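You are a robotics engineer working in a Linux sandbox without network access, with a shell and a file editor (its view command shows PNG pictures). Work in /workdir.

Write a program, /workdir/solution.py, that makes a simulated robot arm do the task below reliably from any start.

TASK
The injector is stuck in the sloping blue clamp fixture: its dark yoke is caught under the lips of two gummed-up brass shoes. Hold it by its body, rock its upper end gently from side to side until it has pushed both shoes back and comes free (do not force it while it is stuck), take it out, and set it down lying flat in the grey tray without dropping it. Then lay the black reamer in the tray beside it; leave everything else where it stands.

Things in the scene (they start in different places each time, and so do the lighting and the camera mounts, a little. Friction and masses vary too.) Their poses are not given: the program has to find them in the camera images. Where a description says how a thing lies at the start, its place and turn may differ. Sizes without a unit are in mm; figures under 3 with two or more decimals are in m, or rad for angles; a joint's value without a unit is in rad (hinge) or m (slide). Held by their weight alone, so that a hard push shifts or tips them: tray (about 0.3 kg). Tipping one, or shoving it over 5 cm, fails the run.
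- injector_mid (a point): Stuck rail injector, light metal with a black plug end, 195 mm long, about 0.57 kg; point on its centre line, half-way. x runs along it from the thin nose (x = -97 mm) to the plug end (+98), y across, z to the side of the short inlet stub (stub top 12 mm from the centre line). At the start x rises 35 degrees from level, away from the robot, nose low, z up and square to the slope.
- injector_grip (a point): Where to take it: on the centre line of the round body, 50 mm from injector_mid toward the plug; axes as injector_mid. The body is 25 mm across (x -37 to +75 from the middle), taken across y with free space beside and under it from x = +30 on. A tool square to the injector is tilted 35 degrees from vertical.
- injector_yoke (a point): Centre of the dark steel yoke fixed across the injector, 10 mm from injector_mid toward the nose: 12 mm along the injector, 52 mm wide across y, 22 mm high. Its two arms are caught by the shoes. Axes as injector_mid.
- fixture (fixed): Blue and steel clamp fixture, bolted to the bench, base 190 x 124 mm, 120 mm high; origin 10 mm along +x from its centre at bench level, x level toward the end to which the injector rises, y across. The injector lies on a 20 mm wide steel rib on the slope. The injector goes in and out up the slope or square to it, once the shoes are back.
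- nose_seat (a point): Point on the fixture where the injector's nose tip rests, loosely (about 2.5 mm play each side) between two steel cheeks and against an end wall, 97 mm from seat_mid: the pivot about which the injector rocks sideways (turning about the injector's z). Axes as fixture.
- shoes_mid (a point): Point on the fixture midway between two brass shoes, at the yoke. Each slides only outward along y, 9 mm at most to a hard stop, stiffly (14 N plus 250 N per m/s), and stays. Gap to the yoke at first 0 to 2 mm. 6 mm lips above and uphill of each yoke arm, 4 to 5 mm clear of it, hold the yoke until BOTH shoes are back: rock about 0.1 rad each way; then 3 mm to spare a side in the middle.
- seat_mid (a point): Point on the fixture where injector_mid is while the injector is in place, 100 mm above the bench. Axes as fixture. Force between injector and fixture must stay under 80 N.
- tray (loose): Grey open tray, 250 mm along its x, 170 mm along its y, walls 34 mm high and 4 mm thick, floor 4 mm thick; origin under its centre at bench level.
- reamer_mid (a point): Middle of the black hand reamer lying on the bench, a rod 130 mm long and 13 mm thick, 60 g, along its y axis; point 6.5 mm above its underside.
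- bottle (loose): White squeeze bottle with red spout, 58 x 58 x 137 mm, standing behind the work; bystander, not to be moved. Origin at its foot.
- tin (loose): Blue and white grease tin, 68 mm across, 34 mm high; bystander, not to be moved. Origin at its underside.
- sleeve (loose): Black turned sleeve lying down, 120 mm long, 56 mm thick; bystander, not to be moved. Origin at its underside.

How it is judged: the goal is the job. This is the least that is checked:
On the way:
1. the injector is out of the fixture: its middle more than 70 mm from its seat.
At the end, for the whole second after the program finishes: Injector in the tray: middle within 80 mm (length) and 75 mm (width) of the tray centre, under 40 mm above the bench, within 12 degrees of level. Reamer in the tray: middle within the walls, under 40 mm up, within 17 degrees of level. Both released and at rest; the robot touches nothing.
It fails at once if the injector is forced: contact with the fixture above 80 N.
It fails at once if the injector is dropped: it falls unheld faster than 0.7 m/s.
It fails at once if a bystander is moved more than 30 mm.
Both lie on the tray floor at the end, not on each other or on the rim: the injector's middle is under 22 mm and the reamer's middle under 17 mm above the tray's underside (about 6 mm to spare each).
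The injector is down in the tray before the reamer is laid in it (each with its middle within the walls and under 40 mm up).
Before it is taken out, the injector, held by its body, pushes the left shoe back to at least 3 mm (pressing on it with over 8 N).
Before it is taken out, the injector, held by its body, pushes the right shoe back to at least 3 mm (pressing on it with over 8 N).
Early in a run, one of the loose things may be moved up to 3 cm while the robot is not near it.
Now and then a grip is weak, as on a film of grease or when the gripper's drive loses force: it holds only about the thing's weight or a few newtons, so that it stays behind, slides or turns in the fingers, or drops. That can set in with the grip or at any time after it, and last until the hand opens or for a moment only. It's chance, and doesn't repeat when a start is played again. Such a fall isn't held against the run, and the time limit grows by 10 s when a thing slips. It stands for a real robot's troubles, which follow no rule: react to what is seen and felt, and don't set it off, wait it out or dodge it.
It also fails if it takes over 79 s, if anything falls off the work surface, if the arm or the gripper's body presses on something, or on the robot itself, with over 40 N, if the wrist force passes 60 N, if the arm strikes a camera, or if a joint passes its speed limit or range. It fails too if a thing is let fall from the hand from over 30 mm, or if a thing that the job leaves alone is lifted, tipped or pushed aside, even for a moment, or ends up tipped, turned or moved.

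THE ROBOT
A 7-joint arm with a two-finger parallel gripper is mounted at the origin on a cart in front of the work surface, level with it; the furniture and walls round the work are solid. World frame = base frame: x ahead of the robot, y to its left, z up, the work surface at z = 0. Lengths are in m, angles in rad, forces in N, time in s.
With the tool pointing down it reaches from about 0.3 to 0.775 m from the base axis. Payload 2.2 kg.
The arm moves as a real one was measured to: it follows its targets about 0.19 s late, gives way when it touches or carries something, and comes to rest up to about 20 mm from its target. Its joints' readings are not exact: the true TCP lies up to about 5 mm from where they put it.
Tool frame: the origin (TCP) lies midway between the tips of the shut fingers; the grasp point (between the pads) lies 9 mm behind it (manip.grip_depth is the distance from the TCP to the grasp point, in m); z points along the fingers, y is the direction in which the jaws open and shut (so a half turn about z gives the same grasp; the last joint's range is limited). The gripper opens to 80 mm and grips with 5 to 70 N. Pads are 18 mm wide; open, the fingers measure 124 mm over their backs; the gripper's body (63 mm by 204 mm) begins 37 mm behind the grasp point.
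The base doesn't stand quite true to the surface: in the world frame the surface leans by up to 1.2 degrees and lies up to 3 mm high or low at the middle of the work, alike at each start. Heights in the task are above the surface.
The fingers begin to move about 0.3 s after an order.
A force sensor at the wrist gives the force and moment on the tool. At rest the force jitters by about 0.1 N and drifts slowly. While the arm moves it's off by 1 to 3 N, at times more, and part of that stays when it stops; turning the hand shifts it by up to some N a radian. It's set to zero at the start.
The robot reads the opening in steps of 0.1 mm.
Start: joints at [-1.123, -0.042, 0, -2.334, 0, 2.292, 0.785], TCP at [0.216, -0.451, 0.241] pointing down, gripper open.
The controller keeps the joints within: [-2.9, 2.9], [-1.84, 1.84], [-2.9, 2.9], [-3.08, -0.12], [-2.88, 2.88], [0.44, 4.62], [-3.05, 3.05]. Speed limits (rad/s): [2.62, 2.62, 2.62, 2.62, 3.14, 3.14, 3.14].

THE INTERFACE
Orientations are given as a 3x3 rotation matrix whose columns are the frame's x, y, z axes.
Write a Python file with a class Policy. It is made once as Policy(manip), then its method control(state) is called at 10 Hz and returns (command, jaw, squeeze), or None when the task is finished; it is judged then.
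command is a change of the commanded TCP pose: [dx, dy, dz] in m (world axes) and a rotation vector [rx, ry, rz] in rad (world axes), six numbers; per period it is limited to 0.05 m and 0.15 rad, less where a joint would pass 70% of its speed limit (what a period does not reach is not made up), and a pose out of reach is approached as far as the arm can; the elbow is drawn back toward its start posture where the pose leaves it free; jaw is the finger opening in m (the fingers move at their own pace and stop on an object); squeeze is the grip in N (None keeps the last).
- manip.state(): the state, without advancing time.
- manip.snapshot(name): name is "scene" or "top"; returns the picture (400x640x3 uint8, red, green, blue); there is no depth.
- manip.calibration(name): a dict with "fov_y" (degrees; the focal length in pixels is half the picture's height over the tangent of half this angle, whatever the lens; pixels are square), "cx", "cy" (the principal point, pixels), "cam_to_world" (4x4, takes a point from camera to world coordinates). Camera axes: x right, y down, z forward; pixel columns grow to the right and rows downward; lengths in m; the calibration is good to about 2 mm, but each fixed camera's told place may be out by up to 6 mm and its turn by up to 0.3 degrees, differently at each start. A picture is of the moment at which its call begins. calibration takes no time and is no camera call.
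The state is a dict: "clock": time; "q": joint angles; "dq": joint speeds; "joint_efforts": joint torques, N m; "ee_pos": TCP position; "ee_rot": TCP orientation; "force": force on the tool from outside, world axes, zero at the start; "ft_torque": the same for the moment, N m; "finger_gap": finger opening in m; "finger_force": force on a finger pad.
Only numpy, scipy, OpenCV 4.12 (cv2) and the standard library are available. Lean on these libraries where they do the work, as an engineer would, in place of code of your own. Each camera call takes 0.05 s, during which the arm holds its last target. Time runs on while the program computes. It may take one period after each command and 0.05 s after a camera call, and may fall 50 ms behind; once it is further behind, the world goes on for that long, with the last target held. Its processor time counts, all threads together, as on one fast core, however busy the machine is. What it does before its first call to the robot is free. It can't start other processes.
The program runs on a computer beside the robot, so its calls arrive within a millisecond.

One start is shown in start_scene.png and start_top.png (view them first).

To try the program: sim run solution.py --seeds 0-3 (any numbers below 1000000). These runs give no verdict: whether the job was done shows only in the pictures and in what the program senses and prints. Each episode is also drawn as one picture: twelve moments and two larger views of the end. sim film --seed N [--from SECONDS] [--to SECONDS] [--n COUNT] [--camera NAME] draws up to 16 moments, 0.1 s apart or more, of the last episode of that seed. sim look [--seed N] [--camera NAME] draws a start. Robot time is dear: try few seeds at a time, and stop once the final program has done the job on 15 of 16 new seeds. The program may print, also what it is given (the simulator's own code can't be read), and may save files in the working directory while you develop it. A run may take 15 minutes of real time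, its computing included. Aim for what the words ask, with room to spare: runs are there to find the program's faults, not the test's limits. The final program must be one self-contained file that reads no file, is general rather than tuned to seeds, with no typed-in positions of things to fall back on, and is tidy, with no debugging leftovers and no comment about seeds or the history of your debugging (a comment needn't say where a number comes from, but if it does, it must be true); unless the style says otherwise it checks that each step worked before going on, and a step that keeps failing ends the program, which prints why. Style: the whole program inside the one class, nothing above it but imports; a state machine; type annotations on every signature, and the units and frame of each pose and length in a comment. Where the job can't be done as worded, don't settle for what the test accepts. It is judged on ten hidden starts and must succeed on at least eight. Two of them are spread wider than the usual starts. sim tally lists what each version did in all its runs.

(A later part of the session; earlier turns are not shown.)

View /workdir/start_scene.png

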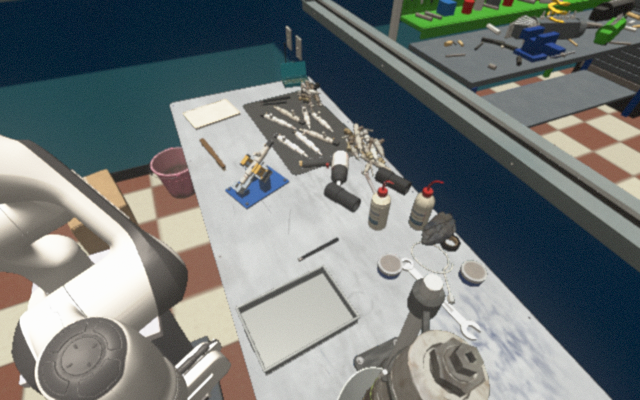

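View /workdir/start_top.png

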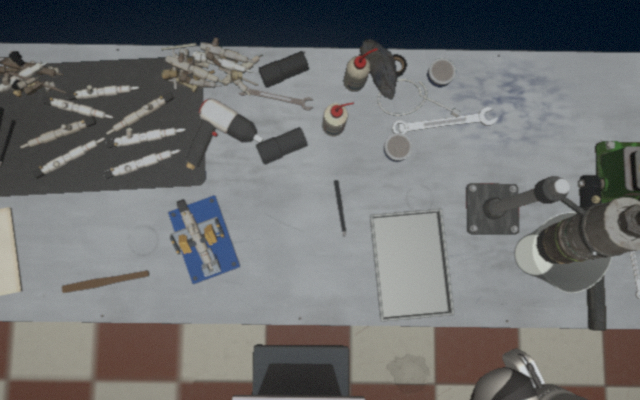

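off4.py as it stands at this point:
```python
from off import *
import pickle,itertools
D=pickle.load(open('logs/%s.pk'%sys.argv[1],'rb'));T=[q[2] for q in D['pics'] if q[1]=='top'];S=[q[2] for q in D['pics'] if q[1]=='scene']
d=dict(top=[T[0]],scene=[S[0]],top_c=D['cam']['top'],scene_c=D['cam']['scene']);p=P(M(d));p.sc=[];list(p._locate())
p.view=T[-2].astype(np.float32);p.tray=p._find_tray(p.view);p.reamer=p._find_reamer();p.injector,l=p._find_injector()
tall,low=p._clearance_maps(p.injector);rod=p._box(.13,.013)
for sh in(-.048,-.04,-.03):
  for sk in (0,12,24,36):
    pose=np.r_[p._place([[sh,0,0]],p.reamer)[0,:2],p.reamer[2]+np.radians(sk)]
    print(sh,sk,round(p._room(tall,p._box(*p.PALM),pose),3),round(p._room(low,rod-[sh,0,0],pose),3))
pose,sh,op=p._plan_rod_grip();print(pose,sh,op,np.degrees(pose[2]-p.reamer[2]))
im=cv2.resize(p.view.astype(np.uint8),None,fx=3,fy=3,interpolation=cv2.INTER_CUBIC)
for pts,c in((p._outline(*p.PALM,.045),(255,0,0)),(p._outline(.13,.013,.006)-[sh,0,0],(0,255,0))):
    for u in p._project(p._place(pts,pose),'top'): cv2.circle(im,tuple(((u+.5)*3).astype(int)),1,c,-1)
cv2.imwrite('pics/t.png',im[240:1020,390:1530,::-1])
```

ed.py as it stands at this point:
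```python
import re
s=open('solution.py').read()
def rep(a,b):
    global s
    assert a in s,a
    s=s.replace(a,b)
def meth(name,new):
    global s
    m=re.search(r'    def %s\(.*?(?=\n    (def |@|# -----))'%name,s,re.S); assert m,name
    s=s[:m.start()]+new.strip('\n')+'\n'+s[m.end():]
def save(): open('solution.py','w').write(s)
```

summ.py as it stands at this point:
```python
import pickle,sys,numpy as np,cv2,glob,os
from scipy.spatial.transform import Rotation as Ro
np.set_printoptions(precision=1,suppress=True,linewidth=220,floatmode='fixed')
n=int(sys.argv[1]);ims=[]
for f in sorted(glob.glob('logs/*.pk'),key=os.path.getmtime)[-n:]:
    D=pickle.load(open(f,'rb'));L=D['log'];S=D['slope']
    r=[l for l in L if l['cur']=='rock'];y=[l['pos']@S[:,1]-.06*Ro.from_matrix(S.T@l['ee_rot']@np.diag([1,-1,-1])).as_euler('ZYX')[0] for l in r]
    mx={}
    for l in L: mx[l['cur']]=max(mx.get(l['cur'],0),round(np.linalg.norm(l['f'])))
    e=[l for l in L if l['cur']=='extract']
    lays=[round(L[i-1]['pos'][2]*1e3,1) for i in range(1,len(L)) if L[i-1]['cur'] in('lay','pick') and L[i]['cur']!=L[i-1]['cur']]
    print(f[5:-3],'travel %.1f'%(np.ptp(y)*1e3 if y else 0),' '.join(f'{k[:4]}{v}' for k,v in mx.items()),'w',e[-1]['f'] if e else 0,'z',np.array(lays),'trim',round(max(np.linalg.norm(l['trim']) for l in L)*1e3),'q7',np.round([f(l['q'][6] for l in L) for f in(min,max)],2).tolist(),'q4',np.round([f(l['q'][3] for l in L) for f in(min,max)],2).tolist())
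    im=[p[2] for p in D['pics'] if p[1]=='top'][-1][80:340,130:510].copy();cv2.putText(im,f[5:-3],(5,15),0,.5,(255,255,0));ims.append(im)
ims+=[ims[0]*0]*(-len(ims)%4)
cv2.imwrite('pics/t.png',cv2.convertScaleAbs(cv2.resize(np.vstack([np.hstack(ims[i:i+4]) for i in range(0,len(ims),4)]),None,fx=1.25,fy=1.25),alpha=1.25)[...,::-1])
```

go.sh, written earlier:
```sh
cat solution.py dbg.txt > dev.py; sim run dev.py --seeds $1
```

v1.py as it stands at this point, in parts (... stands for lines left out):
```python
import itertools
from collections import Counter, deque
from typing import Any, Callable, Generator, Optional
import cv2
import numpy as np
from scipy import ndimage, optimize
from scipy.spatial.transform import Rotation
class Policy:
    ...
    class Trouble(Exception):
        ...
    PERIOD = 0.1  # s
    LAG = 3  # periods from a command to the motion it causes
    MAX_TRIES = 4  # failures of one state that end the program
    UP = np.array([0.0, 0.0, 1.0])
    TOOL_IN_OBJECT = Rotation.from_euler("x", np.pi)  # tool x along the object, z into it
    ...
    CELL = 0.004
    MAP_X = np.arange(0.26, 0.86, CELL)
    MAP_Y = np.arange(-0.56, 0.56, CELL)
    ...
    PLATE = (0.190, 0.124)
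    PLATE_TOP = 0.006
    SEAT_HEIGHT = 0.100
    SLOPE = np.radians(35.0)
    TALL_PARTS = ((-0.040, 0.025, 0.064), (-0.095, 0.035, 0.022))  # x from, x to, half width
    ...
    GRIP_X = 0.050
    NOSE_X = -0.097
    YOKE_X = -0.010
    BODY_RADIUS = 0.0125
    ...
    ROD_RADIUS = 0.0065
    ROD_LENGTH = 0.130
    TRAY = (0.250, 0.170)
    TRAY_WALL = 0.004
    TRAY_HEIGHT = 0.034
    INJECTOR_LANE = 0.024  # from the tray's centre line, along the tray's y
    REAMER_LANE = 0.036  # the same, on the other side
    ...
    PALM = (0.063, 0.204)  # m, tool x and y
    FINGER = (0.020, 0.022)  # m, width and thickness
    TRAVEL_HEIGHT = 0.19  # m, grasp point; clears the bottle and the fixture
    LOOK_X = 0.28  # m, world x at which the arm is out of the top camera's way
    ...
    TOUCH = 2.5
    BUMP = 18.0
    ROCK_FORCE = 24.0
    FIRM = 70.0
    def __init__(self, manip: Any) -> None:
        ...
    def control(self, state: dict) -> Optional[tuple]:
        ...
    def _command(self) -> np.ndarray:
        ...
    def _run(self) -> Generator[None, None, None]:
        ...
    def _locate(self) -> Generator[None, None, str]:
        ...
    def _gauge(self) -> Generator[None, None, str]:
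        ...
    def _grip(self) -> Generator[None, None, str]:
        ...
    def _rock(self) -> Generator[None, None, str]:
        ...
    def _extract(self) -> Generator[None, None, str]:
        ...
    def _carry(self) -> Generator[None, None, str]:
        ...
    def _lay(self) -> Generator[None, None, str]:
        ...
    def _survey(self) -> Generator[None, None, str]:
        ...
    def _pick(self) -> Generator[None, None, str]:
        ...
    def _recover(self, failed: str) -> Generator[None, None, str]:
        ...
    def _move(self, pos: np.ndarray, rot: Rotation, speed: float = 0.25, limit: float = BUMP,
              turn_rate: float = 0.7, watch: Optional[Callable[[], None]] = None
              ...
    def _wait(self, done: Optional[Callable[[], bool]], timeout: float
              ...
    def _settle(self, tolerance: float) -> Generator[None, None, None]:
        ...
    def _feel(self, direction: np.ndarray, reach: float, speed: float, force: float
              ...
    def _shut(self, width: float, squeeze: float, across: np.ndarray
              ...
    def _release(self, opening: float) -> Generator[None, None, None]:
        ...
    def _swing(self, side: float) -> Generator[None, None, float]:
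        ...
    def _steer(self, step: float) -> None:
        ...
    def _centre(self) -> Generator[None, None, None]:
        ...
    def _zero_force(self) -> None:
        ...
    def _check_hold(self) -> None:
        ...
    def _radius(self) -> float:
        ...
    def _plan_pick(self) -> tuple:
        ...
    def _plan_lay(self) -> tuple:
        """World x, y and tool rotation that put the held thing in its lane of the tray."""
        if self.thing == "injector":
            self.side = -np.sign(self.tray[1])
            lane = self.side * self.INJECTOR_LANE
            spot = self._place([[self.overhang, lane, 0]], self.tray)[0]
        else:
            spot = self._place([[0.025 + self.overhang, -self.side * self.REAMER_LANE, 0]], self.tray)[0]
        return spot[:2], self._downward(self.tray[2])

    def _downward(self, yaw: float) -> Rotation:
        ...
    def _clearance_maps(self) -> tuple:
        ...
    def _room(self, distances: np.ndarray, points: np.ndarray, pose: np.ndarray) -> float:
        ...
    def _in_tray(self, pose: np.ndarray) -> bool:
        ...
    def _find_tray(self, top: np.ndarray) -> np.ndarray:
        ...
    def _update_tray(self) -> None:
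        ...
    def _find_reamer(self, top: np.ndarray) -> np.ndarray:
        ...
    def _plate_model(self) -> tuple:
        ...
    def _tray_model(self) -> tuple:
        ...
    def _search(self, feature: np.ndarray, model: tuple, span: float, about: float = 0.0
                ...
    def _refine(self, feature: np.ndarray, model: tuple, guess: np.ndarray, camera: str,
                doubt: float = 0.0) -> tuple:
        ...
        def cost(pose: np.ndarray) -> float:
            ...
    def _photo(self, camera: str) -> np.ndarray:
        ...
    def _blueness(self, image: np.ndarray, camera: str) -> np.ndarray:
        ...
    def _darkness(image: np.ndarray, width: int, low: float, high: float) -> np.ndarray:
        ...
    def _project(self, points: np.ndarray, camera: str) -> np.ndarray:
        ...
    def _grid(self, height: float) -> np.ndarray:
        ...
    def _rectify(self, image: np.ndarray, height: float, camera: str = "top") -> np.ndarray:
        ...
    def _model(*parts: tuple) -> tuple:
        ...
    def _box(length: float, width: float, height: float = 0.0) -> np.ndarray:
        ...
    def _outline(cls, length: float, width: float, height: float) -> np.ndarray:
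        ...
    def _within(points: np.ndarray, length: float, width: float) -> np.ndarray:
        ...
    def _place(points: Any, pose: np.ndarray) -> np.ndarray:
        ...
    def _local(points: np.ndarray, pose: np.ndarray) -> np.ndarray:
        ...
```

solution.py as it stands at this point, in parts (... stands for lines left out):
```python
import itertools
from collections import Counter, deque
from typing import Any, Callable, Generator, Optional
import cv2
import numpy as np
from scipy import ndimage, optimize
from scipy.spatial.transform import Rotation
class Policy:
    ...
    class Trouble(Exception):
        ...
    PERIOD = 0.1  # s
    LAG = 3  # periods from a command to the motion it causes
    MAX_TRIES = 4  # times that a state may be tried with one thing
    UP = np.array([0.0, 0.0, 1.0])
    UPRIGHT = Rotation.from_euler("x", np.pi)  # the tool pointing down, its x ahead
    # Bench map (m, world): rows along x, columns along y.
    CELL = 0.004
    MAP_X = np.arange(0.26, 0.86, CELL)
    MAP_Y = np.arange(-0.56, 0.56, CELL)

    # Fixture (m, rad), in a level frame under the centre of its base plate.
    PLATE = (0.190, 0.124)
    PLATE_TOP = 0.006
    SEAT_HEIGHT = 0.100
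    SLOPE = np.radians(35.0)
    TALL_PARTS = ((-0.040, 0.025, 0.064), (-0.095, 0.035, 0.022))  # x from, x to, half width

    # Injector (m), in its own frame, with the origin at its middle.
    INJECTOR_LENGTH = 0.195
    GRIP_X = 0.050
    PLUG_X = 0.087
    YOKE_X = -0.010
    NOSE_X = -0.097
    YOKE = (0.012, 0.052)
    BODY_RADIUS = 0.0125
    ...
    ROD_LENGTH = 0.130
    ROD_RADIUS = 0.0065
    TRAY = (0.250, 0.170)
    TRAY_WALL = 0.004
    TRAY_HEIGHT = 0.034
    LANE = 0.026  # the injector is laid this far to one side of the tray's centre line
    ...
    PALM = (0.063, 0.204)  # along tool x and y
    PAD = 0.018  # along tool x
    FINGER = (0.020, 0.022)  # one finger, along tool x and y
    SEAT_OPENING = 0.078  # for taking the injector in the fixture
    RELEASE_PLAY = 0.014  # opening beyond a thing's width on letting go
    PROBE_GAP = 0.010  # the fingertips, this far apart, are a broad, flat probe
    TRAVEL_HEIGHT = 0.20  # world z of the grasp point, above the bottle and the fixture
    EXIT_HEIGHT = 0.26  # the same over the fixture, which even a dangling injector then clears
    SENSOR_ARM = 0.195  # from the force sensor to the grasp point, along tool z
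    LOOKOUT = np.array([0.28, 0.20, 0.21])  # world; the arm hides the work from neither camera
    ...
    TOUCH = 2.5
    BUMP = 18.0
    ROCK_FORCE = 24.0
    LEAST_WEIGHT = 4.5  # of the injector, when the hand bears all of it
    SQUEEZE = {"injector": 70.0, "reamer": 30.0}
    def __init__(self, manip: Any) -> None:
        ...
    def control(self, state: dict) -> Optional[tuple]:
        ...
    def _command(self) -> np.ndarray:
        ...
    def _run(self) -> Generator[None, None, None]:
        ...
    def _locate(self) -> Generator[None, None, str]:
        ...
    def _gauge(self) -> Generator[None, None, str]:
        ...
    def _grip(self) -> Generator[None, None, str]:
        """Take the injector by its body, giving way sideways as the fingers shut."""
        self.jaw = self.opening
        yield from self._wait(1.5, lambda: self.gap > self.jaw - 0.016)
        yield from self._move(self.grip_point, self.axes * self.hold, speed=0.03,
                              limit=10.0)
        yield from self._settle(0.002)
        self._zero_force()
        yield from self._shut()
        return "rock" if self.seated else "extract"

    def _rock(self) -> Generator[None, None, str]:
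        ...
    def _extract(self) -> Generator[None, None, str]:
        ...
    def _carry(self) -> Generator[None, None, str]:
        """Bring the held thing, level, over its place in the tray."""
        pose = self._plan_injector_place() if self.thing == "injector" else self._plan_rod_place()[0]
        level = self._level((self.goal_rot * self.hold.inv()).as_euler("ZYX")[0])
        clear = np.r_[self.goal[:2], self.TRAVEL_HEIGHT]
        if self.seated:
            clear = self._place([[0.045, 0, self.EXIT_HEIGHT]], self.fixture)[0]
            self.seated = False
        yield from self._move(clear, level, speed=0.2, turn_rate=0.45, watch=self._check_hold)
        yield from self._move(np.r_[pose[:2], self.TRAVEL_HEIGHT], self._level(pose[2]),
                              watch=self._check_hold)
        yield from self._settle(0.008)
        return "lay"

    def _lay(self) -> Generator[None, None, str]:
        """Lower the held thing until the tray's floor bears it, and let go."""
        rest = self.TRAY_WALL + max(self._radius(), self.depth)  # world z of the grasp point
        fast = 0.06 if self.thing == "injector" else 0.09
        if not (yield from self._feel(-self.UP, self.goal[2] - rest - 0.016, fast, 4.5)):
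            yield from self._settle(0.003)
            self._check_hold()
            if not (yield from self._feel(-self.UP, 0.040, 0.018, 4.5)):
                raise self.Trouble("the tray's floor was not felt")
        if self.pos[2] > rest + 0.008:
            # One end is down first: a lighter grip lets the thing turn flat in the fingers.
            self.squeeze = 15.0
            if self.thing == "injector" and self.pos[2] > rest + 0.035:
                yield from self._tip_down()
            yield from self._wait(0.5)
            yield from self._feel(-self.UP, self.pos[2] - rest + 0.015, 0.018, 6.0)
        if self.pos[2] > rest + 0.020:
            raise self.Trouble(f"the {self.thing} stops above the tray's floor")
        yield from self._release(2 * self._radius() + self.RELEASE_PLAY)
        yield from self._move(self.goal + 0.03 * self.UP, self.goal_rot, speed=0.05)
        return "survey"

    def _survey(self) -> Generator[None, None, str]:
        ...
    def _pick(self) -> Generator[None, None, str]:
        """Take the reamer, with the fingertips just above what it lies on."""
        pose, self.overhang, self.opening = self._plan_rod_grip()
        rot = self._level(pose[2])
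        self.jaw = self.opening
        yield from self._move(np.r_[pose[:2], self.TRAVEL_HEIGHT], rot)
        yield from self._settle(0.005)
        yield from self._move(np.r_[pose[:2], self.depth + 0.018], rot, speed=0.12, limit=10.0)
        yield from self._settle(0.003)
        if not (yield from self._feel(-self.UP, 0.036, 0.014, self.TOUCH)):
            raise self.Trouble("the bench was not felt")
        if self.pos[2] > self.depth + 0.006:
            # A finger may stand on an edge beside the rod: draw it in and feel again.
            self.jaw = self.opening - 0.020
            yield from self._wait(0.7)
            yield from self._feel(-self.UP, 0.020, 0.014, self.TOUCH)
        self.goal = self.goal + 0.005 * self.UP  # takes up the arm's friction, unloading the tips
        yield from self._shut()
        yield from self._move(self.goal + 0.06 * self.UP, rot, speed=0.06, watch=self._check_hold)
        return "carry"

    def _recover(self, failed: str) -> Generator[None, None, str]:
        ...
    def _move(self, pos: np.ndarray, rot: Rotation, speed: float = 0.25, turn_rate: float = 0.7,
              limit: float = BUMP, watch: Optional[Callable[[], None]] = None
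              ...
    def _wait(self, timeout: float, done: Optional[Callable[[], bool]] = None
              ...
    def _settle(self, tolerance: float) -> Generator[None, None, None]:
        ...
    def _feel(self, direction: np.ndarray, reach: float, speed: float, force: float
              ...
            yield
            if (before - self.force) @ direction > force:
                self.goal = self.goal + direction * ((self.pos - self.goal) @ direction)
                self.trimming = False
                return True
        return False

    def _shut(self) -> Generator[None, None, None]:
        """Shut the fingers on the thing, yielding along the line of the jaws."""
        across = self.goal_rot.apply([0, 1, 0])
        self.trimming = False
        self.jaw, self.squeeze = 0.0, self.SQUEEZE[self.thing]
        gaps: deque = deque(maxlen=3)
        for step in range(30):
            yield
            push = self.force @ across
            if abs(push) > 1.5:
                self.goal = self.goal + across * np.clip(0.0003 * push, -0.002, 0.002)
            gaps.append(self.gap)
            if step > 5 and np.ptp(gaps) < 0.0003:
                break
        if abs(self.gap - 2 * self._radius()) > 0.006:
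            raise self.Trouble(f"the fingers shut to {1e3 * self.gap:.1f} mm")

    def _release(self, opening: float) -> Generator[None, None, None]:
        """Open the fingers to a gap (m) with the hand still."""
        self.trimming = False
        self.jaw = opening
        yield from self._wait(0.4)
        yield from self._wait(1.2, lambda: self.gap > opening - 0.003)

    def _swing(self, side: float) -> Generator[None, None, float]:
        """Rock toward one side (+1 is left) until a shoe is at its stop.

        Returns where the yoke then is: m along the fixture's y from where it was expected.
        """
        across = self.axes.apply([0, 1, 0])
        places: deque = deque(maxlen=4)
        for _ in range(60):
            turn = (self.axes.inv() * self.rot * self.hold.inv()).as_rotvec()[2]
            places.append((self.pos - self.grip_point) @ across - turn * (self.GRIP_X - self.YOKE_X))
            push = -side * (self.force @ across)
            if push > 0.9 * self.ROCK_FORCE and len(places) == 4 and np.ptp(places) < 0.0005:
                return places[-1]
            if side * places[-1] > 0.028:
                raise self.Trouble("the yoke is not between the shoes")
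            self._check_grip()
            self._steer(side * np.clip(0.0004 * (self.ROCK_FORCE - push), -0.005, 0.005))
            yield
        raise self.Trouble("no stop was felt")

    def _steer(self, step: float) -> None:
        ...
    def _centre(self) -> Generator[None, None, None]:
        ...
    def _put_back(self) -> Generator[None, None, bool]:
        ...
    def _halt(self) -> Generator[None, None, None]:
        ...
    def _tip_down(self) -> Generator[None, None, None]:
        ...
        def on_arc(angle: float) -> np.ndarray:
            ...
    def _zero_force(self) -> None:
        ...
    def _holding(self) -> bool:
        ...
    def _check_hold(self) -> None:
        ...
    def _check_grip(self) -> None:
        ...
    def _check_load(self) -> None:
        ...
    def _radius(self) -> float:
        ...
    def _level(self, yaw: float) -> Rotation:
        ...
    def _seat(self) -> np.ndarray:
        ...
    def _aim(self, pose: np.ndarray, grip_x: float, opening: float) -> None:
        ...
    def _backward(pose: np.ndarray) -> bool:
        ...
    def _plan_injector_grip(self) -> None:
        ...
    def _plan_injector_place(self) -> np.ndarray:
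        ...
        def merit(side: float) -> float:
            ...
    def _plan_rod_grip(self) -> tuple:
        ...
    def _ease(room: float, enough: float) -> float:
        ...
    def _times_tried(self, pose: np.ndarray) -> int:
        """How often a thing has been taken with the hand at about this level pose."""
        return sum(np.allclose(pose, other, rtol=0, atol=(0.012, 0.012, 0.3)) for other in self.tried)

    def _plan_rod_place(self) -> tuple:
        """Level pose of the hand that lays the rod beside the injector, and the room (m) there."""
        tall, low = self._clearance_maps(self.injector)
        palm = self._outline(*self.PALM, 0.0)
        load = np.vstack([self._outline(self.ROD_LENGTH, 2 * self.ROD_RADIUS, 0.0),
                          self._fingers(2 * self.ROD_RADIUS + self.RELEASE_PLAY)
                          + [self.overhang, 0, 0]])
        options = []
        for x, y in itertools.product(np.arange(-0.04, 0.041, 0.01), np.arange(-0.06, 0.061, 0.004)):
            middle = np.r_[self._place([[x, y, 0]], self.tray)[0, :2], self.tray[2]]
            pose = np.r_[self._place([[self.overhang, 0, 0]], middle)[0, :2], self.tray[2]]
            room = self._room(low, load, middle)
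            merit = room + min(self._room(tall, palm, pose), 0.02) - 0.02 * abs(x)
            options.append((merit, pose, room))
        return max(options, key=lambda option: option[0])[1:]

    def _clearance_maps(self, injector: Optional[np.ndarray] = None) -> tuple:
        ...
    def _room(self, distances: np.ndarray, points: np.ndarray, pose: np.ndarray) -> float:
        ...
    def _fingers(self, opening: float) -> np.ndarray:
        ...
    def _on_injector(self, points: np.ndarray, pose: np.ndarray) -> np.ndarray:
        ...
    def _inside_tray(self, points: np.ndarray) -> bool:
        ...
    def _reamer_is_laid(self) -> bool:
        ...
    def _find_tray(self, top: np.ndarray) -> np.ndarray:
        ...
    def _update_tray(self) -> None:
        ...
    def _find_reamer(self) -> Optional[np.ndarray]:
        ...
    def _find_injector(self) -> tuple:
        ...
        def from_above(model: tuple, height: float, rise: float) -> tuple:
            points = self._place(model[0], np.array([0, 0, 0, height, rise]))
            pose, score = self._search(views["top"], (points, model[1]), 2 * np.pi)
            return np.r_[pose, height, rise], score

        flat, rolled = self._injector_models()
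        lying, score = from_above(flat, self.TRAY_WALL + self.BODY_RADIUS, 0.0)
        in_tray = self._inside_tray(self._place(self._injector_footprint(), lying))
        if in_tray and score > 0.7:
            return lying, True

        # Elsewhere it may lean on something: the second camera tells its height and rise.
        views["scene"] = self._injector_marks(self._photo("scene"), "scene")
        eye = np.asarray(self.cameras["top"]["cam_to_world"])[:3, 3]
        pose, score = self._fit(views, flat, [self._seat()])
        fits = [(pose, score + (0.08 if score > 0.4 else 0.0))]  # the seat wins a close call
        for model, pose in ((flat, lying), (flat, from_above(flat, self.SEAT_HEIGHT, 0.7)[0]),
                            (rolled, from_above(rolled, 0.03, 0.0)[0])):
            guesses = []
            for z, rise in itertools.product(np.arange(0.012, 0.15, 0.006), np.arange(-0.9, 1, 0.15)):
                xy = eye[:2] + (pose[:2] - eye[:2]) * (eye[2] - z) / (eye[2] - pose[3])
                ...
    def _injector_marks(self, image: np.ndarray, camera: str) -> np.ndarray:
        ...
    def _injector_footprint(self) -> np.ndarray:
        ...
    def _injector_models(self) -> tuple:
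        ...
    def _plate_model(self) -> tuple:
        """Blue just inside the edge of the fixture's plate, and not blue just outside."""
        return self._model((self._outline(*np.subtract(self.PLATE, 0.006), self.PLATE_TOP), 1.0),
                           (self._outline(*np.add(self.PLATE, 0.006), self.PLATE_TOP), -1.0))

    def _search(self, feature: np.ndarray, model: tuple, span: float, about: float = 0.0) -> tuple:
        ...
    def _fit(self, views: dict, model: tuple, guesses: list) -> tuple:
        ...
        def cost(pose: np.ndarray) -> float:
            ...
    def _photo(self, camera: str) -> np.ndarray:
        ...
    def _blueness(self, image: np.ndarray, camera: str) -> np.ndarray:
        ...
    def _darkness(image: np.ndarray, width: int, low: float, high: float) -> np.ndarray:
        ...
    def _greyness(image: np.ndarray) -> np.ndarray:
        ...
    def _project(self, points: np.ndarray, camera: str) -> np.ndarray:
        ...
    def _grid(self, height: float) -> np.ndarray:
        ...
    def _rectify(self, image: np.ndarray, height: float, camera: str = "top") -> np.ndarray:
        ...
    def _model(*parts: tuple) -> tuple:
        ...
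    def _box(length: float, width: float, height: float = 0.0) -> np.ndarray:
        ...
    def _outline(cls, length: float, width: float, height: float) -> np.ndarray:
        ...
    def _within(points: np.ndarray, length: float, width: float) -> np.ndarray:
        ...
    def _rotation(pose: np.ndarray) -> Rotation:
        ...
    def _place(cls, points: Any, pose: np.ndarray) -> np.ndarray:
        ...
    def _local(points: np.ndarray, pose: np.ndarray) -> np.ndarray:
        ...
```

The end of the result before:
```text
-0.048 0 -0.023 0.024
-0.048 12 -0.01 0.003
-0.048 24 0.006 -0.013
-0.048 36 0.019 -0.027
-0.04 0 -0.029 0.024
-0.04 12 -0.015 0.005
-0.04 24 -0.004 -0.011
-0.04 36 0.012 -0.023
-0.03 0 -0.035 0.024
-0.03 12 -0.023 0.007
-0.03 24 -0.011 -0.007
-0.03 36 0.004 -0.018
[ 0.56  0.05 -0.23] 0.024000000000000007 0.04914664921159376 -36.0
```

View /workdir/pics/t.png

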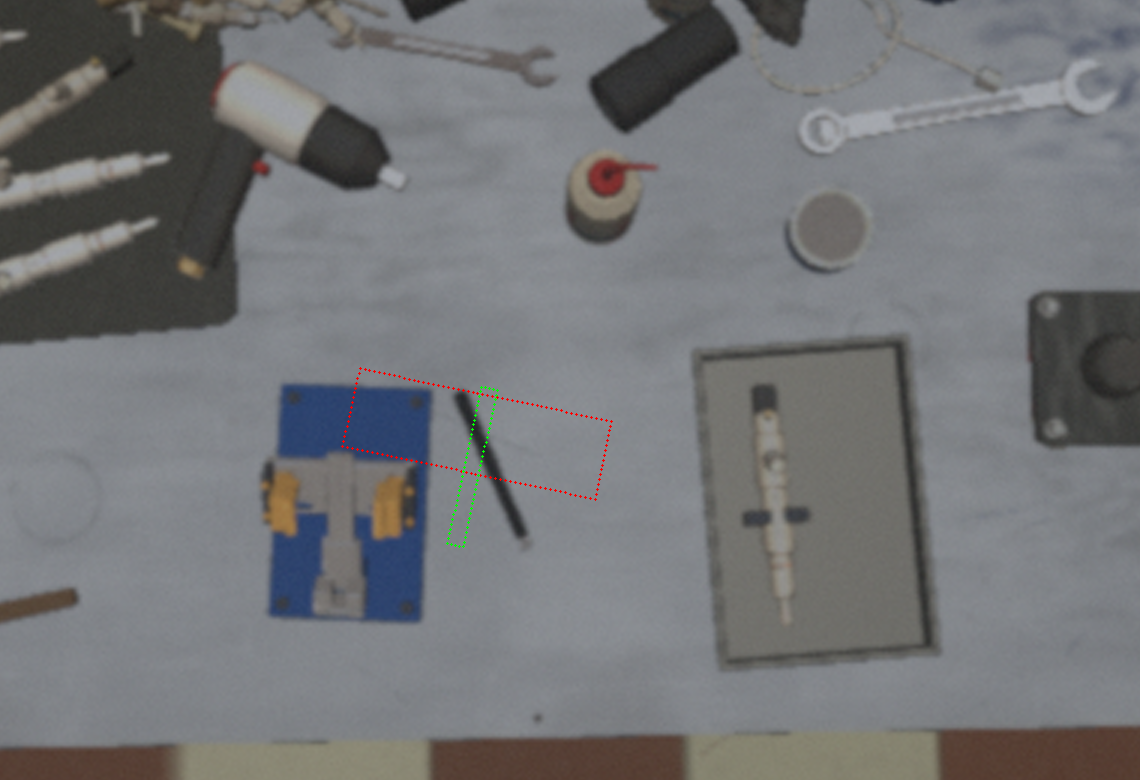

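```bash
cd /workdir && cat >> off4.py <<'E'
for sh in(.016,.024,.032,.04,.048):
  for sk in (-12,-24,-36):
    k=np.radians(sk);w=(.013+.018*abs(np.sin(k)))/np.cos(k)
    pose=np.r_[p._place([[sh,0,0]],p.reamer)[0,:2],p.reamer[2]+k]
    print(sh,sk,round(p._room(tall,p._box(*p.PALM),pose),3),round(p._room(low,rod-[sh,0,0],pose),3),[round(p._room(low,p._fingers(w+pl),pose),3) for pl in (.044,.036,.028,.02)])
E
OMP_NUM_THREADS=1 python3 off4.py 4413989 | tail -15
```

```text
0.016 -12 -0.035 0.034 [-0.005, 0.002, 0.007, 0.01]
0.016 -24 -0.021 0.037 [-0.007, -0.001, 0.005, 0.009]
0.016 -36 -0.004 0.024 [-0.011, -0.007, -0.002, 0.005]
0.024 -12 -0.03 0.032 [-0.008, -0.004, 0.004, 0.008]
0.024 -24 -0.014 0.034 [-0.01, -0.006, 0.0, 0.006]
0.024 -36 0.006 0.019 [-0.014, -0.01, -0.006, -0.001]
0.032 -12 -0.025 0.03 [-0.011, -0.007, -0.002, 0.005]
0.032 -24 -0.008 0.031 [-0.014, -0.01, -0.007, -0.004]
0.032 -36 0.013 0.014 [-0.017, -0.013, -0.01, -0.006]
0.04 -12 -0.02 0.029 [-0.015, -0.011, -0.007, -0.005]
0.04 -24 -0.003 0.028 [-0.016, -0.014, -0.011, -0.008]
0.04 -36 0.019 0.009 [-0.018, -0.016, -0.014, -0.011]
0.048 -12 -0.013 0.027 [-0.017, -0.014, -0.012, -0.01]
0.048 -24 0.008 0.024 [-0.019, -0.016, -0.013, -0.011]
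0.048 -36 0.025 0.004 [-0.013, -0.013, -0.013, -0.013]
```

```bash
cd /workdir && cp v21.py solution.py && python3 - <<'E'
import pickle,glob,os,numpy as np
for f in sorted(glob.glob('logs/*.pk'),key=os.path.getmtime)[-16:]:
    L=pickle.load(open(f,'rb'))['log']
    out=[]
    for i in range(1,len(L)):
        if L[i]['jaw']==0 and L[i-1]['jaw']>0:
            out.append(L[i]['cur']+' '+' '.join('%.0f'%(l['f']@l['grot'][:,1]) for l in L[i:i+16]))
    print(f[5:-3],' | '.join(out))
E
cat show.py
```

```text
4298798 grip 0 -0 0 0 -0 -0 -0 -0 2 1 2 2 2 4 7 10 | pick 4 4 1 -0 -0 -0 -0 -0 -0 0 -0 -0 -0 0 -0 0
4160592 grip 0 0 0 -0 0 0 0 0 0 1 3 2 3 4 5 7 | pick -0 -0 0 -0 1 0 0 0 0 0 0 0 0 0 0 0
4304317 grip 0 -0 -0 -0 -0 -0 -0 -0 -0 0 0 0 1 2 5 7 | pick 0 0 0 0 1 0 0 0 0 0 0 0 0 0 0 0
4437131 grip 0 0 0 0 0 0 0 0 0 -1 -0 -0 0 0 0 2 | pick 4 2 -0 -2 -2 -1 -1 -2 -2 -2 -2 -2 -2 -1 -1 -1
4226231 grip 0 0 0 0 0 0 -0 -0 0 0 0 0 1 2 6 9 | pick 5 5 2 1 -0 -0 -0 -0 -0 -0 -0 -0 -0 -0 0 0
4389919 grip 0 0 0 0 -0 0 -0 -0 -1 -0 -1 -1 -0 -0 2 2 | pick 4 4 1 0 -0 -0 0 -0 -0 1 0 0 0 0 -0 -1
4503160 grip 0 -0 -0 -0 -0 -0 -0 -0 -0 0 -1 -1 -1 0 2 3 | pick 0 0 0 0 0 0 0 0 0 0 0 -0 -0 -0 -1 0
4463140 grip 0 0 0 -0 -0 -0 -0 0 0 -1 -1 -1 -0 1 1 2 | pick 2 1 0 -0 -0 -0 -0 -1 -0 -1 -0 -0 -0 -0 -1 -0
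4282874 grip 0 -0 -0 -0 -0 -0 -0 -0 0 -0 -0 -0 -0 1 2 3 | pick -3 -2 -0 1 1 1 1 0 1 0 0 1 1 0 -0 -1
4103109 grip 0 0 0 -0 -0 -0 -0 0 -0 1 -0 -0 0 0 1 5 | pick 1 5 1 -0 -0 -1 -0 -0 -0 -0 -0 -1 -0 -0 -0 -1
4188961 grip 0 0 0 0 0 -0 0 0 0 0 1 1 1 1 5 6 | pick 4 4 2 2 -1 -1 -1 -1 -1 -0 -1 -1 -1 -0 -0 0
4253579 grip 0 0 0 -0 -0 -0 -0 -0 -0 -0 0 0 0 1 1 4 | grip 0 -0 0 0 -0 -0 -0 -0 -0 -1 -0 -0 -0 -0 -0 -0 | pick 3 2 1 -0 -0 -0 0 0 0 -0 0 0 0 0 -0 -1
4452954 grip 0 -0 -0 -0 0 -0 0 -0 -0 -1 0 0 1 1 4 5
4204414 grip 0 -0 0 -0 -0 -0 0 0 2 0 1 1 2 4 6 9 | grip 0 -0 -0 0 0 0 -0 0 0 -1 0 0 1 2 3 5 | pick -4 -3 -0 0 1 1 1 1 1 1 1 1 1 1 -0 -0
4244686 grip 0 0 0 0 0 0 0 0 0 -1 0 -0 0 1 4 7 | pick -1 -0 0 0 0 1 1 1 1 1 1 1 1 1 0 1
4413989 grip 0 0 -0 -0 -0 -0 -0 -0 -0 -1 -0 1 1 2 0 1 | grip 0 0 0 -0 -0 0 0 -0 0 -1 0 0 1 3 5 7 | pick -4 -4 -2 -2 1 1 1 1 1 2 3 2 3 2 2 2
import pickle,sys,numpy as np
from scipy.spatial.transform import Rotation as Ro
np.set_printoptions(precision=1,suppress=True,linewidth=220,floatmode='fixed')
D=pickle.load(open(f'logs/{sys.argv[1]}.pk','rb'));a,b,n=float(sys.argv[2]),float(sys.argv[3]),int(sys.argv[4])
S=D['slope'];o=[l for l in D['log'] if l['cur']=='rock'];o=o[0]['pos'] if o else np.r_[D['fixture'][:2],.1]+S[:,0]*.05
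for l in D['log'][::n]:
  if a<=l['clock']<=b:
    inj=l['cur'] in('gauge','grip','rock','extract');A=S if inj else np.eye(3);O=o if inj else 0
    R=l['ee_rot'];M=l['ft_torque']@R;F=l['f']@R
    rot=Ro.from_matrix(S.T@R@np.diag([1,-1,-1])).as_rotvec() if inj else Ro.from_matrix(R@l['grot'].T).as_rotvec()
    print(f"{l['clock']:.1f} {l['cur'][:5]} p",(l['pos']-O)@A*1e3,'g',(l['goal']-O)@A*1e3,'tr',l['trim']@A*1e3,'r',np.round(rot*1e3).astype(int),'F',l['f']@A,'Ft',F,'M',np.round(M*100).astype(int),f"{l['finger_gap']*1e3:.1f} {l['finger_force']:.0f}")
```

```bash
cd /workdir && python3 - <<'E'
from ed import *
meth('_shut','''
    def _shut(self) -> Generator[None, None, None]:
        """Shut the fingers on the thing, yielding along the line of the jaws.

        If it lies askew and jams on a neighbour as it turns, the hand backs away until it is square.
        """
        across = self.goal_rot.apply([0, 1, 0])
        self.trimming = False
        self.jaw, self.squeeze = 0.0, self.SQUEEZE[self.thing]
        gaps: deque = deque(maxlen=3)
        for step in range(40):
            yield
            gaps.append(self.gap)
            push = self.force @ across
            stopped = step > 5 and np.ptp(gaps) < 0.0003
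            jammed = stopped and self.gap > 2 * self._radius() + 0.001 and abs(push) > 1.5
            if abs(push) > 1.5:
                give = 0.001 if jammed else 0.0003  # m per N
                self.goal = self.goal + across * np.clip(give * push, -0.003, 0.003)
            if stopped and not jammed:
                break
        if abs(self.gap - 2 * self._radius()) > 0.006:
            raise self.Trouble(f"the fingers shut to {1e3 * self.gap:.1f} mm")
''')
rep("If it lies askew and jams on a neighbour as it turns, the hand backs away until it is square.","If it lies askew and jams on a neighbour as it turns, the hand backs away.")
rep("""        yield from self._settle(0.003)
        if not (yield from self._feel(-self.UP, 0.036""","""        yield from self._settle(0.003)
        self._zero_force()
        if not (yield from self._feel(-self.UP, 0.036""")
rep("""self.axes * self.hold, speed=0.03,
                              limit=10.0)""","""self.axes * self.hold, speed=0.03, limit=10.0)""")
rep("""        pose = self._plan_injector_place() if self.thing == "injector" else self._plan_rod_place()[0]
""","""        if self.thing == "injector":
            pose = self._plan_injector_place()
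        else:
            pose, _ = self._plan_rod_place()
""")
rep("""            places.append((self.pos - self.grip_point) @ across - turn * (self.GRIP_X - self.YOKE_X))
""","""            sideways = (self.pos - self.grip_point) @ across
            places.append(sideways - turn * (self.GRIP_X - self.YOKE_X))
""")
rep("""        return sum(np.allclose(pose, other, rtol=0, atol=(0.012, 0.012, 0.3)) for other in self.tried)
""","""        return sum((np.abs(pose - other) < (0.012, 0.012, 0.3)).all() for other in self.tried)
""")
rep("""itertools.product(np.arange(-0.04, 0.041, 0.01), np.arange(-0.06, 0.061, 0.004)):""","""itertools.product(np.linspace(-0.04, 0.04, 9), np.linspace(-0.06, 0.06, 31)):""")
rep("""            for z, rise in itertools.product(np.arange(0.012, 0.15, 0.006), np.arange(-0.9, 1, 0.15)):""",
"""            for z, rise in itertools.product(np.arange(0.012, 0.15, 0.006),
                                             np.linspace(-0.9, 0.9, 13)):""")
rep("    PLATE_TOP = 0.006\n","    PLATE_EDGE = 0.006  # height at which the plate's outline is matched in the pictures\n")
import ed; ed.s=ed.s.replace("self.PLATE_TOP","self.PLATE_EDGE")
save()
E
awk 'length>100{print FILENAME": "FNR": "length}' solution.py; sh go.sh 17; python3 summ.py 1; python3 show.py 4413989 40 58 2 | cut -c1-170
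```

```text
seed 17: ran (56.48 s, 0.97 s of it while the program computed)
  peaks (forces smoothed over 0.04 s; joint_speed as a share of its limit): {'wrist_N': 22.42, 'joint_speed': 0.5}
  printed:
    tag 4413989
    The injector and the reamer lie in the tray.
    locate@0.0 <506,152,-3:0.51> <502,-222,3:0.84> [549.9 149.3 128.7] gauge@0.1 [552.1 149.2 125.6] grip@8.6 rock@13.1 [552.1 148.7 125.6] extract@20.4 <502,-222,3:0.84> carry@22.6 lay@25.9 survey@31.7 <502,-222,3:0.83> <537,37,23:0.93> <499,-193,4:0.90> INJ[ 499. -193.    4.   16.    0.]True pick@34.8 carry@44.1 lay@46.7 survey@51.6 <502,-222,3:0.83> <466,-252,2:0.93> <499,-193,4:0.90> INJ[ 499. -193.    4.   16.    0.]True
seed 17 drawn, picture: /workdir/pics/film_71_17.png
1 run
4413989 travel 21.8 loca0 gaug4 grip1 rock22 extr7 carr7 lay6 surv4 pick9 w [ 0.1 -0.1 -5.2] z [25.4 57.5 15.2] trim 15 q7 [-0.23, 1.9] q4 [-2.88, -1.91]
40.0 pick p [500.6  21.1  16.6] g [500.5  21.0  12.8] tr [ 2.9  0.7 -1.8] r [ 1  2 -1] F [ 0.1 -0.5 -0.1] Ft [-0.3  0.4  0.1] M [ 3 -1  1] 73.2 0
40.2 pick p [500.2  21.1  14.2] g [500.5  21.0  10.0] tr [ 3.1  0.7 -1.8] r [ 2  1 -1] F [ 0.2 -0.1 -0.1] Ft [-0.0  0.2  0.1] M [3 0 1] 73.2 0
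40.4 pick p [499.6  21.1  11.7] g [500.5  21.0   7.2] tr [ 3.5  0.6 -2.0] r [ 2  1 -2] F [ 0.1 -0.4 -0.2] Ft [-0.3  0.2  0.2] M [ 3 -1  2] 73.2 0
40.6 pick p [499.1  21.1   9.0] g [500.5  21.0   4.4] tr [ 4.2  0.6 -2.1] r [ 2  1 -2] F [0.2 0.0 0.1] Ft [ 0.1  0.2 -0.1] M [ 2 -2  2] 73.2 0
40.8 pick p [499.2  21.1   8.4] g [499.4  21.6  13.4] tr [ 4.2  0.6 -2.1] r [ 2  0 -2] F [-4.9  0.2  7.0] Ft [-2.4 -4.3 -7.0] M [ 69 -57  13] 73.1 3
41.0 pick p [499.3  21.1   8.5] g [498.4  22.2  13.4] tr [ 4.2  0.6 -2.1] r [ 2  0 -2] F [-2.5 -0.3  2.5] Ft [-1.6 -2.0 -2.5] M [ 40 -37   8] 73.1 1
41.2 pick p [500.1  21.8   9.0] g [498.4  22.2  13.4] tr [ 4.2  0.6 -2.1] r [ 3 -2 -1] F [ 0.5 -0.2 -0.1] Ft [0.1 0.5 0.1] M [ 3 -1  1] 57.5 0
41.4 pick p [500.1  22.5   9.0] g [498.4  22.2  13.4] tr [ 4.2  0.6 -2.1] r [ 4 -2  0] F [ 0.1 -0.2 -0.0] Ft [-0.1  0.2  0.0] M [ 3 -1  2] 37.5 0
41.6 pick p [500.2  22.1   9.0] g [498.9  22.0  13.4] tr [ 4.2  0.6 -2.1] r [ 4 -2 -1] F [ 0.6 -2.4 -0.4] Ft [-1.8  1.8  0.4] M [-37 -49  28] 19.0 23
41.8 pick p [500.8  15.4   9.2] g [500.0  21.3  13.4] tr [ 4.2  0.6 -2.1] r [  4  -3 -14] F [ 0.5 -4.2 -0.4] Ft [-3.3  2.6  0.4] M [-49 -66  32] 16.0 25
42.0 pick p [501.2  13.6   9.3] g [501.1  20.7  13.4] tr [ 4.2  0.6 -2.1] r [  4  -3 -18] F [ 0.2 -3.5 -0.8] Ft [-2.9  2.1  0.8] M [-37 -67  28] 15.4 25
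42.2 pick p [501.3  13.6   9.4] g [504.2  18.8  13.4] tr [ 4.2  0.6 -2.1] r [  4  -3 -18] F [-0.1 -3.5 -0.8] Ft [-3.1  1.8  0.8] M [-34 -76  27] 15.4 25
42.4 pick p [502.3  12.6   9.8] g [507.0  17.1  13.4] tr [ 4.2  0.6 -2.1] r [  4  -5 -20] F [-0.1 -3.7 -0.7] Ft [-3.2  1.9  0.7] M [-31 -83  25] 15.1 25
42.6 pick p [504.4  10.6  10.8] g [508.1  16.4  13.4] tr [ 4.2  0.6 -2.1] r [  4  -9 -22] F [ 0.4 -3.3 -1.0] Ft [-2.5  2.1  1.0] M [-38 -80  26] 14.5 25
42.8 pick p [506.2   9.1  11.1] g [508.1  16.4  13.4] tr [ 4.2  0.6 -2.1] r [  4 -11 -23] F [-1.0 -4.2 -1.0] Ft [-4.1  1.3  1.0] M [-26 -91  21] 14.0 25
43.0 pick p [506.6   8.7  10.8] g [508.5  16.2  14.6] tr [ 4.2  0.6 -2.1] r [  3 -11 -22] F [-0.6 -3.9 -0.8] Ft [-3.6  1.5  0.7] M [-21 -88  19] 14.0 25
43.2 pick p [506.8   8.6  10.8] g [508.5  16.2  23.8] tr [ 4.2  0.6 -2.1] r [  3 -11 -22] F [-1.1 -4.2 -0.8] Ft [-4.1  1.3  0.8] M [-19 -95  19] 13.9 25
43.4 pick p [508.5   8.5  11.7] g [508.5  16.2  39.2] tr [4.5 5.5 1.3] r [  3 -15 -21] F [-1.1 -4.3 -1.2] Ft [-4.3  1.4  1.2] M [-20 -97  20] 14.0 25
43.6 pick p [511.3   9.0  19.0] g [508.5  16.2  55.9] tr [4.5 5.5 1.3] r [  2 -13 -16] F [-0.9 -4.4 -2.2] Ft [-4.2  1.6  2.2] M [ -37 -111   28] 14.1 26
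43.8 pick p [516.3  16.0  38.4] g [508.5  16.2  68.7] tr [4.5 5.5 1.3] r [  8 -16  -5] F [ 0.1  0.2 -1.0] Ft [ 0.2 -0.0  1.0] M [7 0 1] 10.8 30
44.0 pick p [520.2  21.3  57.5] g [508.5  16.2  73.4] tr [-2.6  2.5  5.3] r [ 13 -20   3] F [-0.1 -0.1 -1.0] Ft [-0.2 -0.1  1.0] M [ 3 -3  2] 10.8 30
44.2 carry p [518.0  21.3  68.4] g [508.5  16.2  97.3] tr [-6.3  0.5  6.5] r [ 13 -15   5] F [ 0.1 -0.6 -0.5] Ft [-0.5  0.4  0.5] M [ 4 -5  1] 10.8 30
44.4 carry p [513.0  19.9  79.1] g [508.5  16.2 150.8] tr [-6.3  0.5  6.5] r [10 -4  8] F [-0.1  0.7 -2.5] Ft [ 0.5 -0.4  2.5] M [ 6 -8  1] 10.8 30
44.6 carry p [512.9  18.8 117.4] g [508.5  16.2 193.7] tr [-6.3  0.5  6.5] r [9 6 9] F [-0.4  1.5 -2.9] Ft [ 1.1 -1.1  2.9] M [-1 -3  1] 10.8 30
44.8 carry p [511.1  19.1 174.6] g [507.6  12.7 200.0] tr [-6.3  0.5  6.5] r [11  1 23] F [ 0.4 -0.4  0.4] Ft [-0.2  0.5 -0.4] M [ 2 -2  0] 10.8 30
45.0 carry p [508.8  18.3 206.9] g [500.4 -13.7 200.0] tr [-6.7 -0.7  5.6] r [ 11 -12 116] F [0.2 0.2 1.1] Ft [ 0.3  0.1 -1.1] M [5 2 1] 10.8 30
45.2 carry p [503.9   1.6 204.4] g [487.4 -61.4 200.0] tr [-6.7 -0.7  5.6] r [  9  -4 235] F [ 0.3  2.0 -1.7] Ft [ 1.8 -0.8  1.7] M [10  5 -1] 10.8 30
45.4 carry p [494.5 -41.4 198.6] g [ 471.3 -120.8  200.0] tr [-6.7 -0.7  5.6] r [  9  10 309] F [-0.6 -0.2 -0.3] Ft [-0.6 -0.3  0.3] M [2 4 0] 10.8 30
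45.6 carry p [ 479.7 -101.2  198.6] g [ 455.2 -180.3  200.0] tr [-6.7 -0.7  5.6] r [  7  14 326] F [ 1.1  0.4 -1.5] Ft [1.1 0.4 1.5] M [ 0 -1  0] 10.8 30
45.8 carry p [ 460.6 -163.7  200.5] g [ 442.2 -228.0  200.0] tr [-6.7 -0.7  5.6] r [  6  11 284] F [ 0.4 -0.5 -1.9] Ft [0.2 0.7 1.9] M [-4 -5  2] 10.8 30
46.0 carry p [ 439.3 -215.0  200.7] g [ 435.1 -254.4  200.0] tr [-6.7 -0.7  5.6] r [  6  11 192] F [ 1.6 -1.9  0.3] Ft [ 1.1  2.3 -0.3] M [ -8 -10   2] 10.8 30
46.2 carry p [ 425.4 -247.4  203.5] g [ 434.1 -257.9  200.0] tr [-6.7 -0.7  5.6] r [ 2  5 80] F [-0.8 -1.5  1.1] Ft [-1.0  1.4 -1.1] M [ -9 -11   4] 10.8 30
46.4 carry p [ 422.2 -258.1  204.8] g [ 434.1 -257.9  200.0] tr [ 1.0 -0.5  2.6] r [-1  2 36] F [-0.3 -0.1 -0.2] Ft [-0.3  0.1  0.2] M [-4 -9  1] 10.8 30
46.6 carry p [ 426.7 -256.6  203.6] g [ 434.1 -257.9  200.0] tr [ 3.5 -1.0  1.3] r [-2  4 22] F [-0.0 -0.0 -0.2] Ft [-0.0 -0.0  0.2] M [ 2 -3 -1] 10.8 30
46.8 lay p [ 431.6 -255.6  200.9] g [ 434.1 -257.9  182.0] tr [ 4.4 -2.2  1.0] r [-3  8 16] F [ 0.3  0.4 -0.8] Ft [ 0.3 -0.4  0.7] M [ 2 -1  2] 10.8 30
47.0 lay p [ 432.8 -257.7  192.5] g [ 434.1 -257.9  164.0] tr [ 4.4 -2.2  1.0] r [-5 10 12] F [-0.1  0.6 -1.3] Ft [-0.0 -0.6  1.2] M [ 2 -3  1] 10.8 30
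47.2 lay p [ 434.5 -259.6  174.8] g [ 434.1 -257.9  146.0] tr [ 4.4 -2.2  1.0] r [-6 11  6] F [ 0.2 -0.0 -1.4] Ft [0.2 0.0 1.4] M [ 1 -2  1] 10.8 30
47.4 lay p [ 436.1 -259.9  155.5] g [ 434.1 -257.9  128.0] tr [ 4.4 -2.2  1.0] r [-6 14  2] F [-0.3  0.9 -0.3] Ft [-0.2 -1.0  0.3] M [ 1 -2  1] 10.8 30
47.6 lay p [ 437.0 -260.2  137.5] g [ 434.1 -257.9  110.0] tr [ 4.4 -2.2  1.0] r [-7 15 -2] F [ 0.4  0.3 -0.3] Ft [ 0.4 -0.3  0.3] M [ 2 -1  0] 10.8 30
47.8 lay p [ 437.4 -260.2  119.9] g [ 434.1 -257.9   92.0] tr [ 4.4 -2.2  1.0] r [-7 15 -5] F [-0.2 -0.2  0.4] Ft [-0.3  0.2 -0.4] M [ 2 -1  1] 10.8 30
48.0 lay p [ 437.1 -259.8  101.9] g [ 434.1 -257.9   74.0] tr [ 4.4 -2.2  1.0] r [-7 15 -8] F [-0.1 -0.1 -0.9] Ft [-0.1  0.1  0.9] M [ 2 -2  1] 10.8 30
48.2 lay p [ 436.1 -259.1   83.9] g [ 434.1 -257.9   56.0] tr [ 4.4 -2.2  1.0] r [ -7  15 -10] F [ 0.6  0.1 -1.1] Ft [ 0.7 -0.1  1.1] M [ 1 -1  0] 10.8 30
48.4 lay p [ 434.4 -258.0   66.0] g [ 434.1 -257.9   38.0] tr [ 4.4 -2.2  1.0] r [ -8  14 -12] F [ 0.5  0.1 -0.4] Ft [ 0.5 -0.1  0.4] M [ 2 -2 -1] 10.8 30
48.6 lay p [ 432.7 -256.9   48.5] g [ 434.1 -257.9   29.0] tr [ 4.4 -2.2  1.0] r [ -7  15 -13] F [ 0.1  0.4 -0.7] Ft [ 0.2 -0.4  0.7] M [ 4 -2  0] 10.8 30
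48.8 lay p [ 432.4 -256.8   32.9] g [ 434.1 -257.9   29.0] tr [ 5.5 -2.9 -1.0] r [ -6  16 -13] F [-0.4  0.8 -1.3] Ft [-0.3 -0.9  1.3] M [ 1 -3  1] 10.8 30
49.0 lay p [ 434.3 -257.6   28.0] g [ 434.1 -257.9   27.2] tr [ 5.2 -2.9  0.4] r [ -4  14 -14] F [ 0.1  0.3 -0.3] Ft [ 0.1 -0.3  0.3] M [ 1 -1  1] 10.8 30
49.2 lay p [ 435.6 -258.4   28.3] g [ 434.1 -257.9   23.6] tr [ 4.5 -2.7  0.3] r [ -2   9 -12] F [ 0.3 -0.4 -0.5] Ft [0.2 0.4 0.5] M [ 1 -3  0] 10.8 30
49.4 lay p [ 435.8 -258.8   27.1] g [ 434.1 -257.9   20.0] tr [ 3.8 -2.2 -0.7] r [-1  4 -9] F [ 0.3  0.6 -0.6] Ft [ 0.3 -0.6  0.6] M [ 1 -4  0] 10.8 30
49.6 lay p [ 435.2 -258.4   23.1] g [ 434.1 -257.9   16.4] tr [ 3.4 -2.1 -1.1] r [ 0  2 -7] F [ 0.6 -0.0 -0.2] Ft [0.6 0.1 0.2] M [ 0 -3  1] 10.8 30
49.8 lay p [ 434.3 -257.7   18.2] g [ 434.1 -257.9   12.8] tr [ 3.3 -2.2 -1.1] r [ 1  1 -6] F [ 0.3  0.4 -0.7] Ft [ 0.3 -0.3  0.7] M [ 1 -3  0] 10.8 30
50.0 lay p [ 433.5 -257.2   14.3] g [ 434.1 -257.9    9.2] tr [ 3.6 -2.5 -1.0] r [ 2  0 -5] F [-0.4  0.1 -0.9] Ft [-0.3 -0.1  0.9] M [ 1 -4  1] 10.8 30
50.2 lay p [ 433.8 -257.4   12.3] g [ 434.1 -257.9    5.6] tr [ 3.7 -2.7 -1.6] r [ 1 -3 -4] F [-0.0  0.3  1.2] Ft [-0.0 -0.3 -1.2] M [ 5  2 -1] 10.8 30
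50.4 lay p [ 434.6 -257.9   10.9] g [ 434.1 -257.9    2.0] tr [ 3.5 -2.6 -3.2] r [ 0 -5 -4] F [-0.5  0.6  1.9] Ft [-0.4 -0.6 -1.9] M [ 7  7 -3] 10.8 30
50.6 lay p [ 435.2 -258.5   10.6] g [ 434.1 -257.9   10.6] tr [ 3.5 -2.6 -3.2] r [-1 -8 -4] F [-1.3  1.0  5.7] Ft [-1.2 -1.0 -5.7] M [ 19 -11  -3] 10.8 30
50.8 lay p [ 435.5 -258.6   10.8] g [ 434.1 -257.9   10.6] tr [ 3.5 -2.6 -3.2] r [-1 -9 -4] F [-0.5  0.2  1.7] Ft [-0.5 -0.3 -1.7] M [5 4 0] 10.8 30
51.0 lay p [ 435.0 -258.1    9.7] g [ 434.1 -257.9   12.6] tr [ 3.5 -2.6 -3.2] r [ 0 -7 -3] F [ 0.1  0.2 -0.3] Ft [ 0.1 -0.2  0.3] M [ 1 -3  1] 25.1 0
51.2 lay p [ 435.0 -257.9    9.3] g [ 434.1 -257.9   25.6] tr [ 3.5 -2.6 -3.2] r [ 1 -7 -4] F [ 0.1  0.2 -0.3] Ft [ 0.1 -0.2  0.3] M [ 1 -5  0] 27.0 0
51.4 lay p [ 437.1 -259.3   11.2] g [ 434.1 -257.9   38.6] tr [ 2.9 -2.5 -2.1] r [ -2 -12  -3] F [ 0.6  0.1 -1.1] Ft [ 0.6 -0.0  1.1] M [ 1 -5  0] 27.0 0
51.6 surve p [ 441.2 -261.6   21.3] g [ 434.1 -257.9   46.6] tr [-1.0 -0.4  4.8] r [ -8 -21  -1] F [ 0.0  0.6 -0.2] Ft [ 0.1 -0.6  0.2] M [ 2 -3  0] 27.0 0
51.8 surve p [ 443.0 -262.4   35.3] g [ 434.1 -257.9   89.8] tr [-1.0 -0.4  4.8] r [ -5 -19   2] F [ 0.1 -0.0 -0.3] Ft [0.1 0.0 0.3] M [ 2 -5  1] 27.0 0
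52.0 surve p [ 444.1 -262.6   61.0] g [ 434.1 -257.9  150.8] tr [-1.0 -0.4  4.8] r [  1 -12   6] F [ 0.6 -0.5 -2.6] Ft [0.5 0.5 2.6] M [ 2 -6  1] 27.0 0
52.2 surve p [ 447.2 -263.6  115.8] g [ 434.1 -257.9  193.9] tr [-1.0 -0.4  4.8] r [ 8 -9 11] F [ 1.0  1.9 -0.6] Ft [ 1.1 -1.8  0.6] M [ 0 -2  0] 27.0 0
52.4 surve p [ 445.5 -262.3  178.1] g [ 433.2 -255.1  200.1] tr [-1.0 -0.4  4.8] r [  8 -16  16] F [0.1 0.1 2.8] Ft [ 0.1 -0.1 -2.8] M [ 2 -5  1] 27.0 0
52.6 surve p [ 442.2 -260.2  207.4] g [ 425.7 -232.9  200.5] tr [-6.6  1.4  0.7] r [  3 -27  20] F [ 0.5 -0.7  1.6] Ft [ 0.5  0.8 -1.6] M [-2 -2  2] 27.0 0
52.8 surve p [ 431.5 -248.6  200.0] g [ 411.6 -190.8  201.5] tr [-6.6  1.4  0.7] r [12 -6 22] F [-1.1 -1.2 -0.5] Ft [-1.1  1.1  0.4] M [-10  -4   1] 27.0 0
53.0 surve p [ 420.4 -214.7  193.0] g [ 392.0 -132.9  202.7] tr [-6.6  1.4  0.7] r [25 20 22] F [ 0.5 -2.4 -0.4] Ft [0.4 2.4 0.3] M [-10   1   1] 27.0 0
53.2 surve p [ 406.9 -160.4  195.2] g [369.1 -64.8 204.2] tr [-6.6  1.4  0.7] r [21 34 30] F [0.5 1.0 1.4] Ft [ 0.5 -1.0 -1.4] M [-8  4  1] 27.0 0
53.4 surve p [387.1 -91.0 198.9] g [345.0   6.9 205.8] tr [-6.6  1.4  0.7] r [17 36 35] F [-0.1 -0.1  0.5] Ft [-0.1  0.1 -0.5] M [-2  7  0] 27.0 0
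53.6 surve p [363.2 -15.3 201.6] g [322.1  75.0 207.3] tr [-6.6  1.4  0.7] r [13 25 37] F [-0.1  0.6  0.7] Ft [-0.1 -0.7 -0.7] M [3 4 0] 27.0 0
53.8 surve p [336.2  57.1 203.9] g [302.6 132.9 208.5] tr [-6.6  1.4  0.7] r [ 7 14 35] F [-0.7  1.0  0.4] Ft [-0.6 -1.0 -0.4] M [7 0 2] 27.0 0
54.0 surve p [310.9 118.3 207.0] g [288.4 175.0 209.5] tr [-6.6  1.4  0.7] r [ 1  6 33] F [-0.3  1.2  0.9] Ft [-0.3 -1.3 -0.9] M [11 -3  1] 27.0 0
54.2 surve p [290.5 162.5 207.4] g [280.9 197.2 209.9] tr [-6.6  1.4  0.7] r [-4 -4 29] F [-0.6  1.5  1.0] Ft [-0.6 -1.6 -1.0] M [12 -6  1] 27.0 0
54.4 surve p [278.1 187.5 207.5] g [280.0 200.0 210.0] tr [-4.3  1.9  1.6] r [-9 -9 26] F [-0.2  1.5 -0.7] Ft [-0.1 -1.5  0.7] M [12 -7  0] 27.0 0
54.6 surve p [275.6 195.9 209.6] g [280.0 200.0 210.0] tr [-2.8  4.2  1.5] r [ -7 -14  21] F [ 0.3  0.0 -0.1] Ft [ 0.3 -0.0  0.1] M [ 6 -5  0] 27.0 0
```

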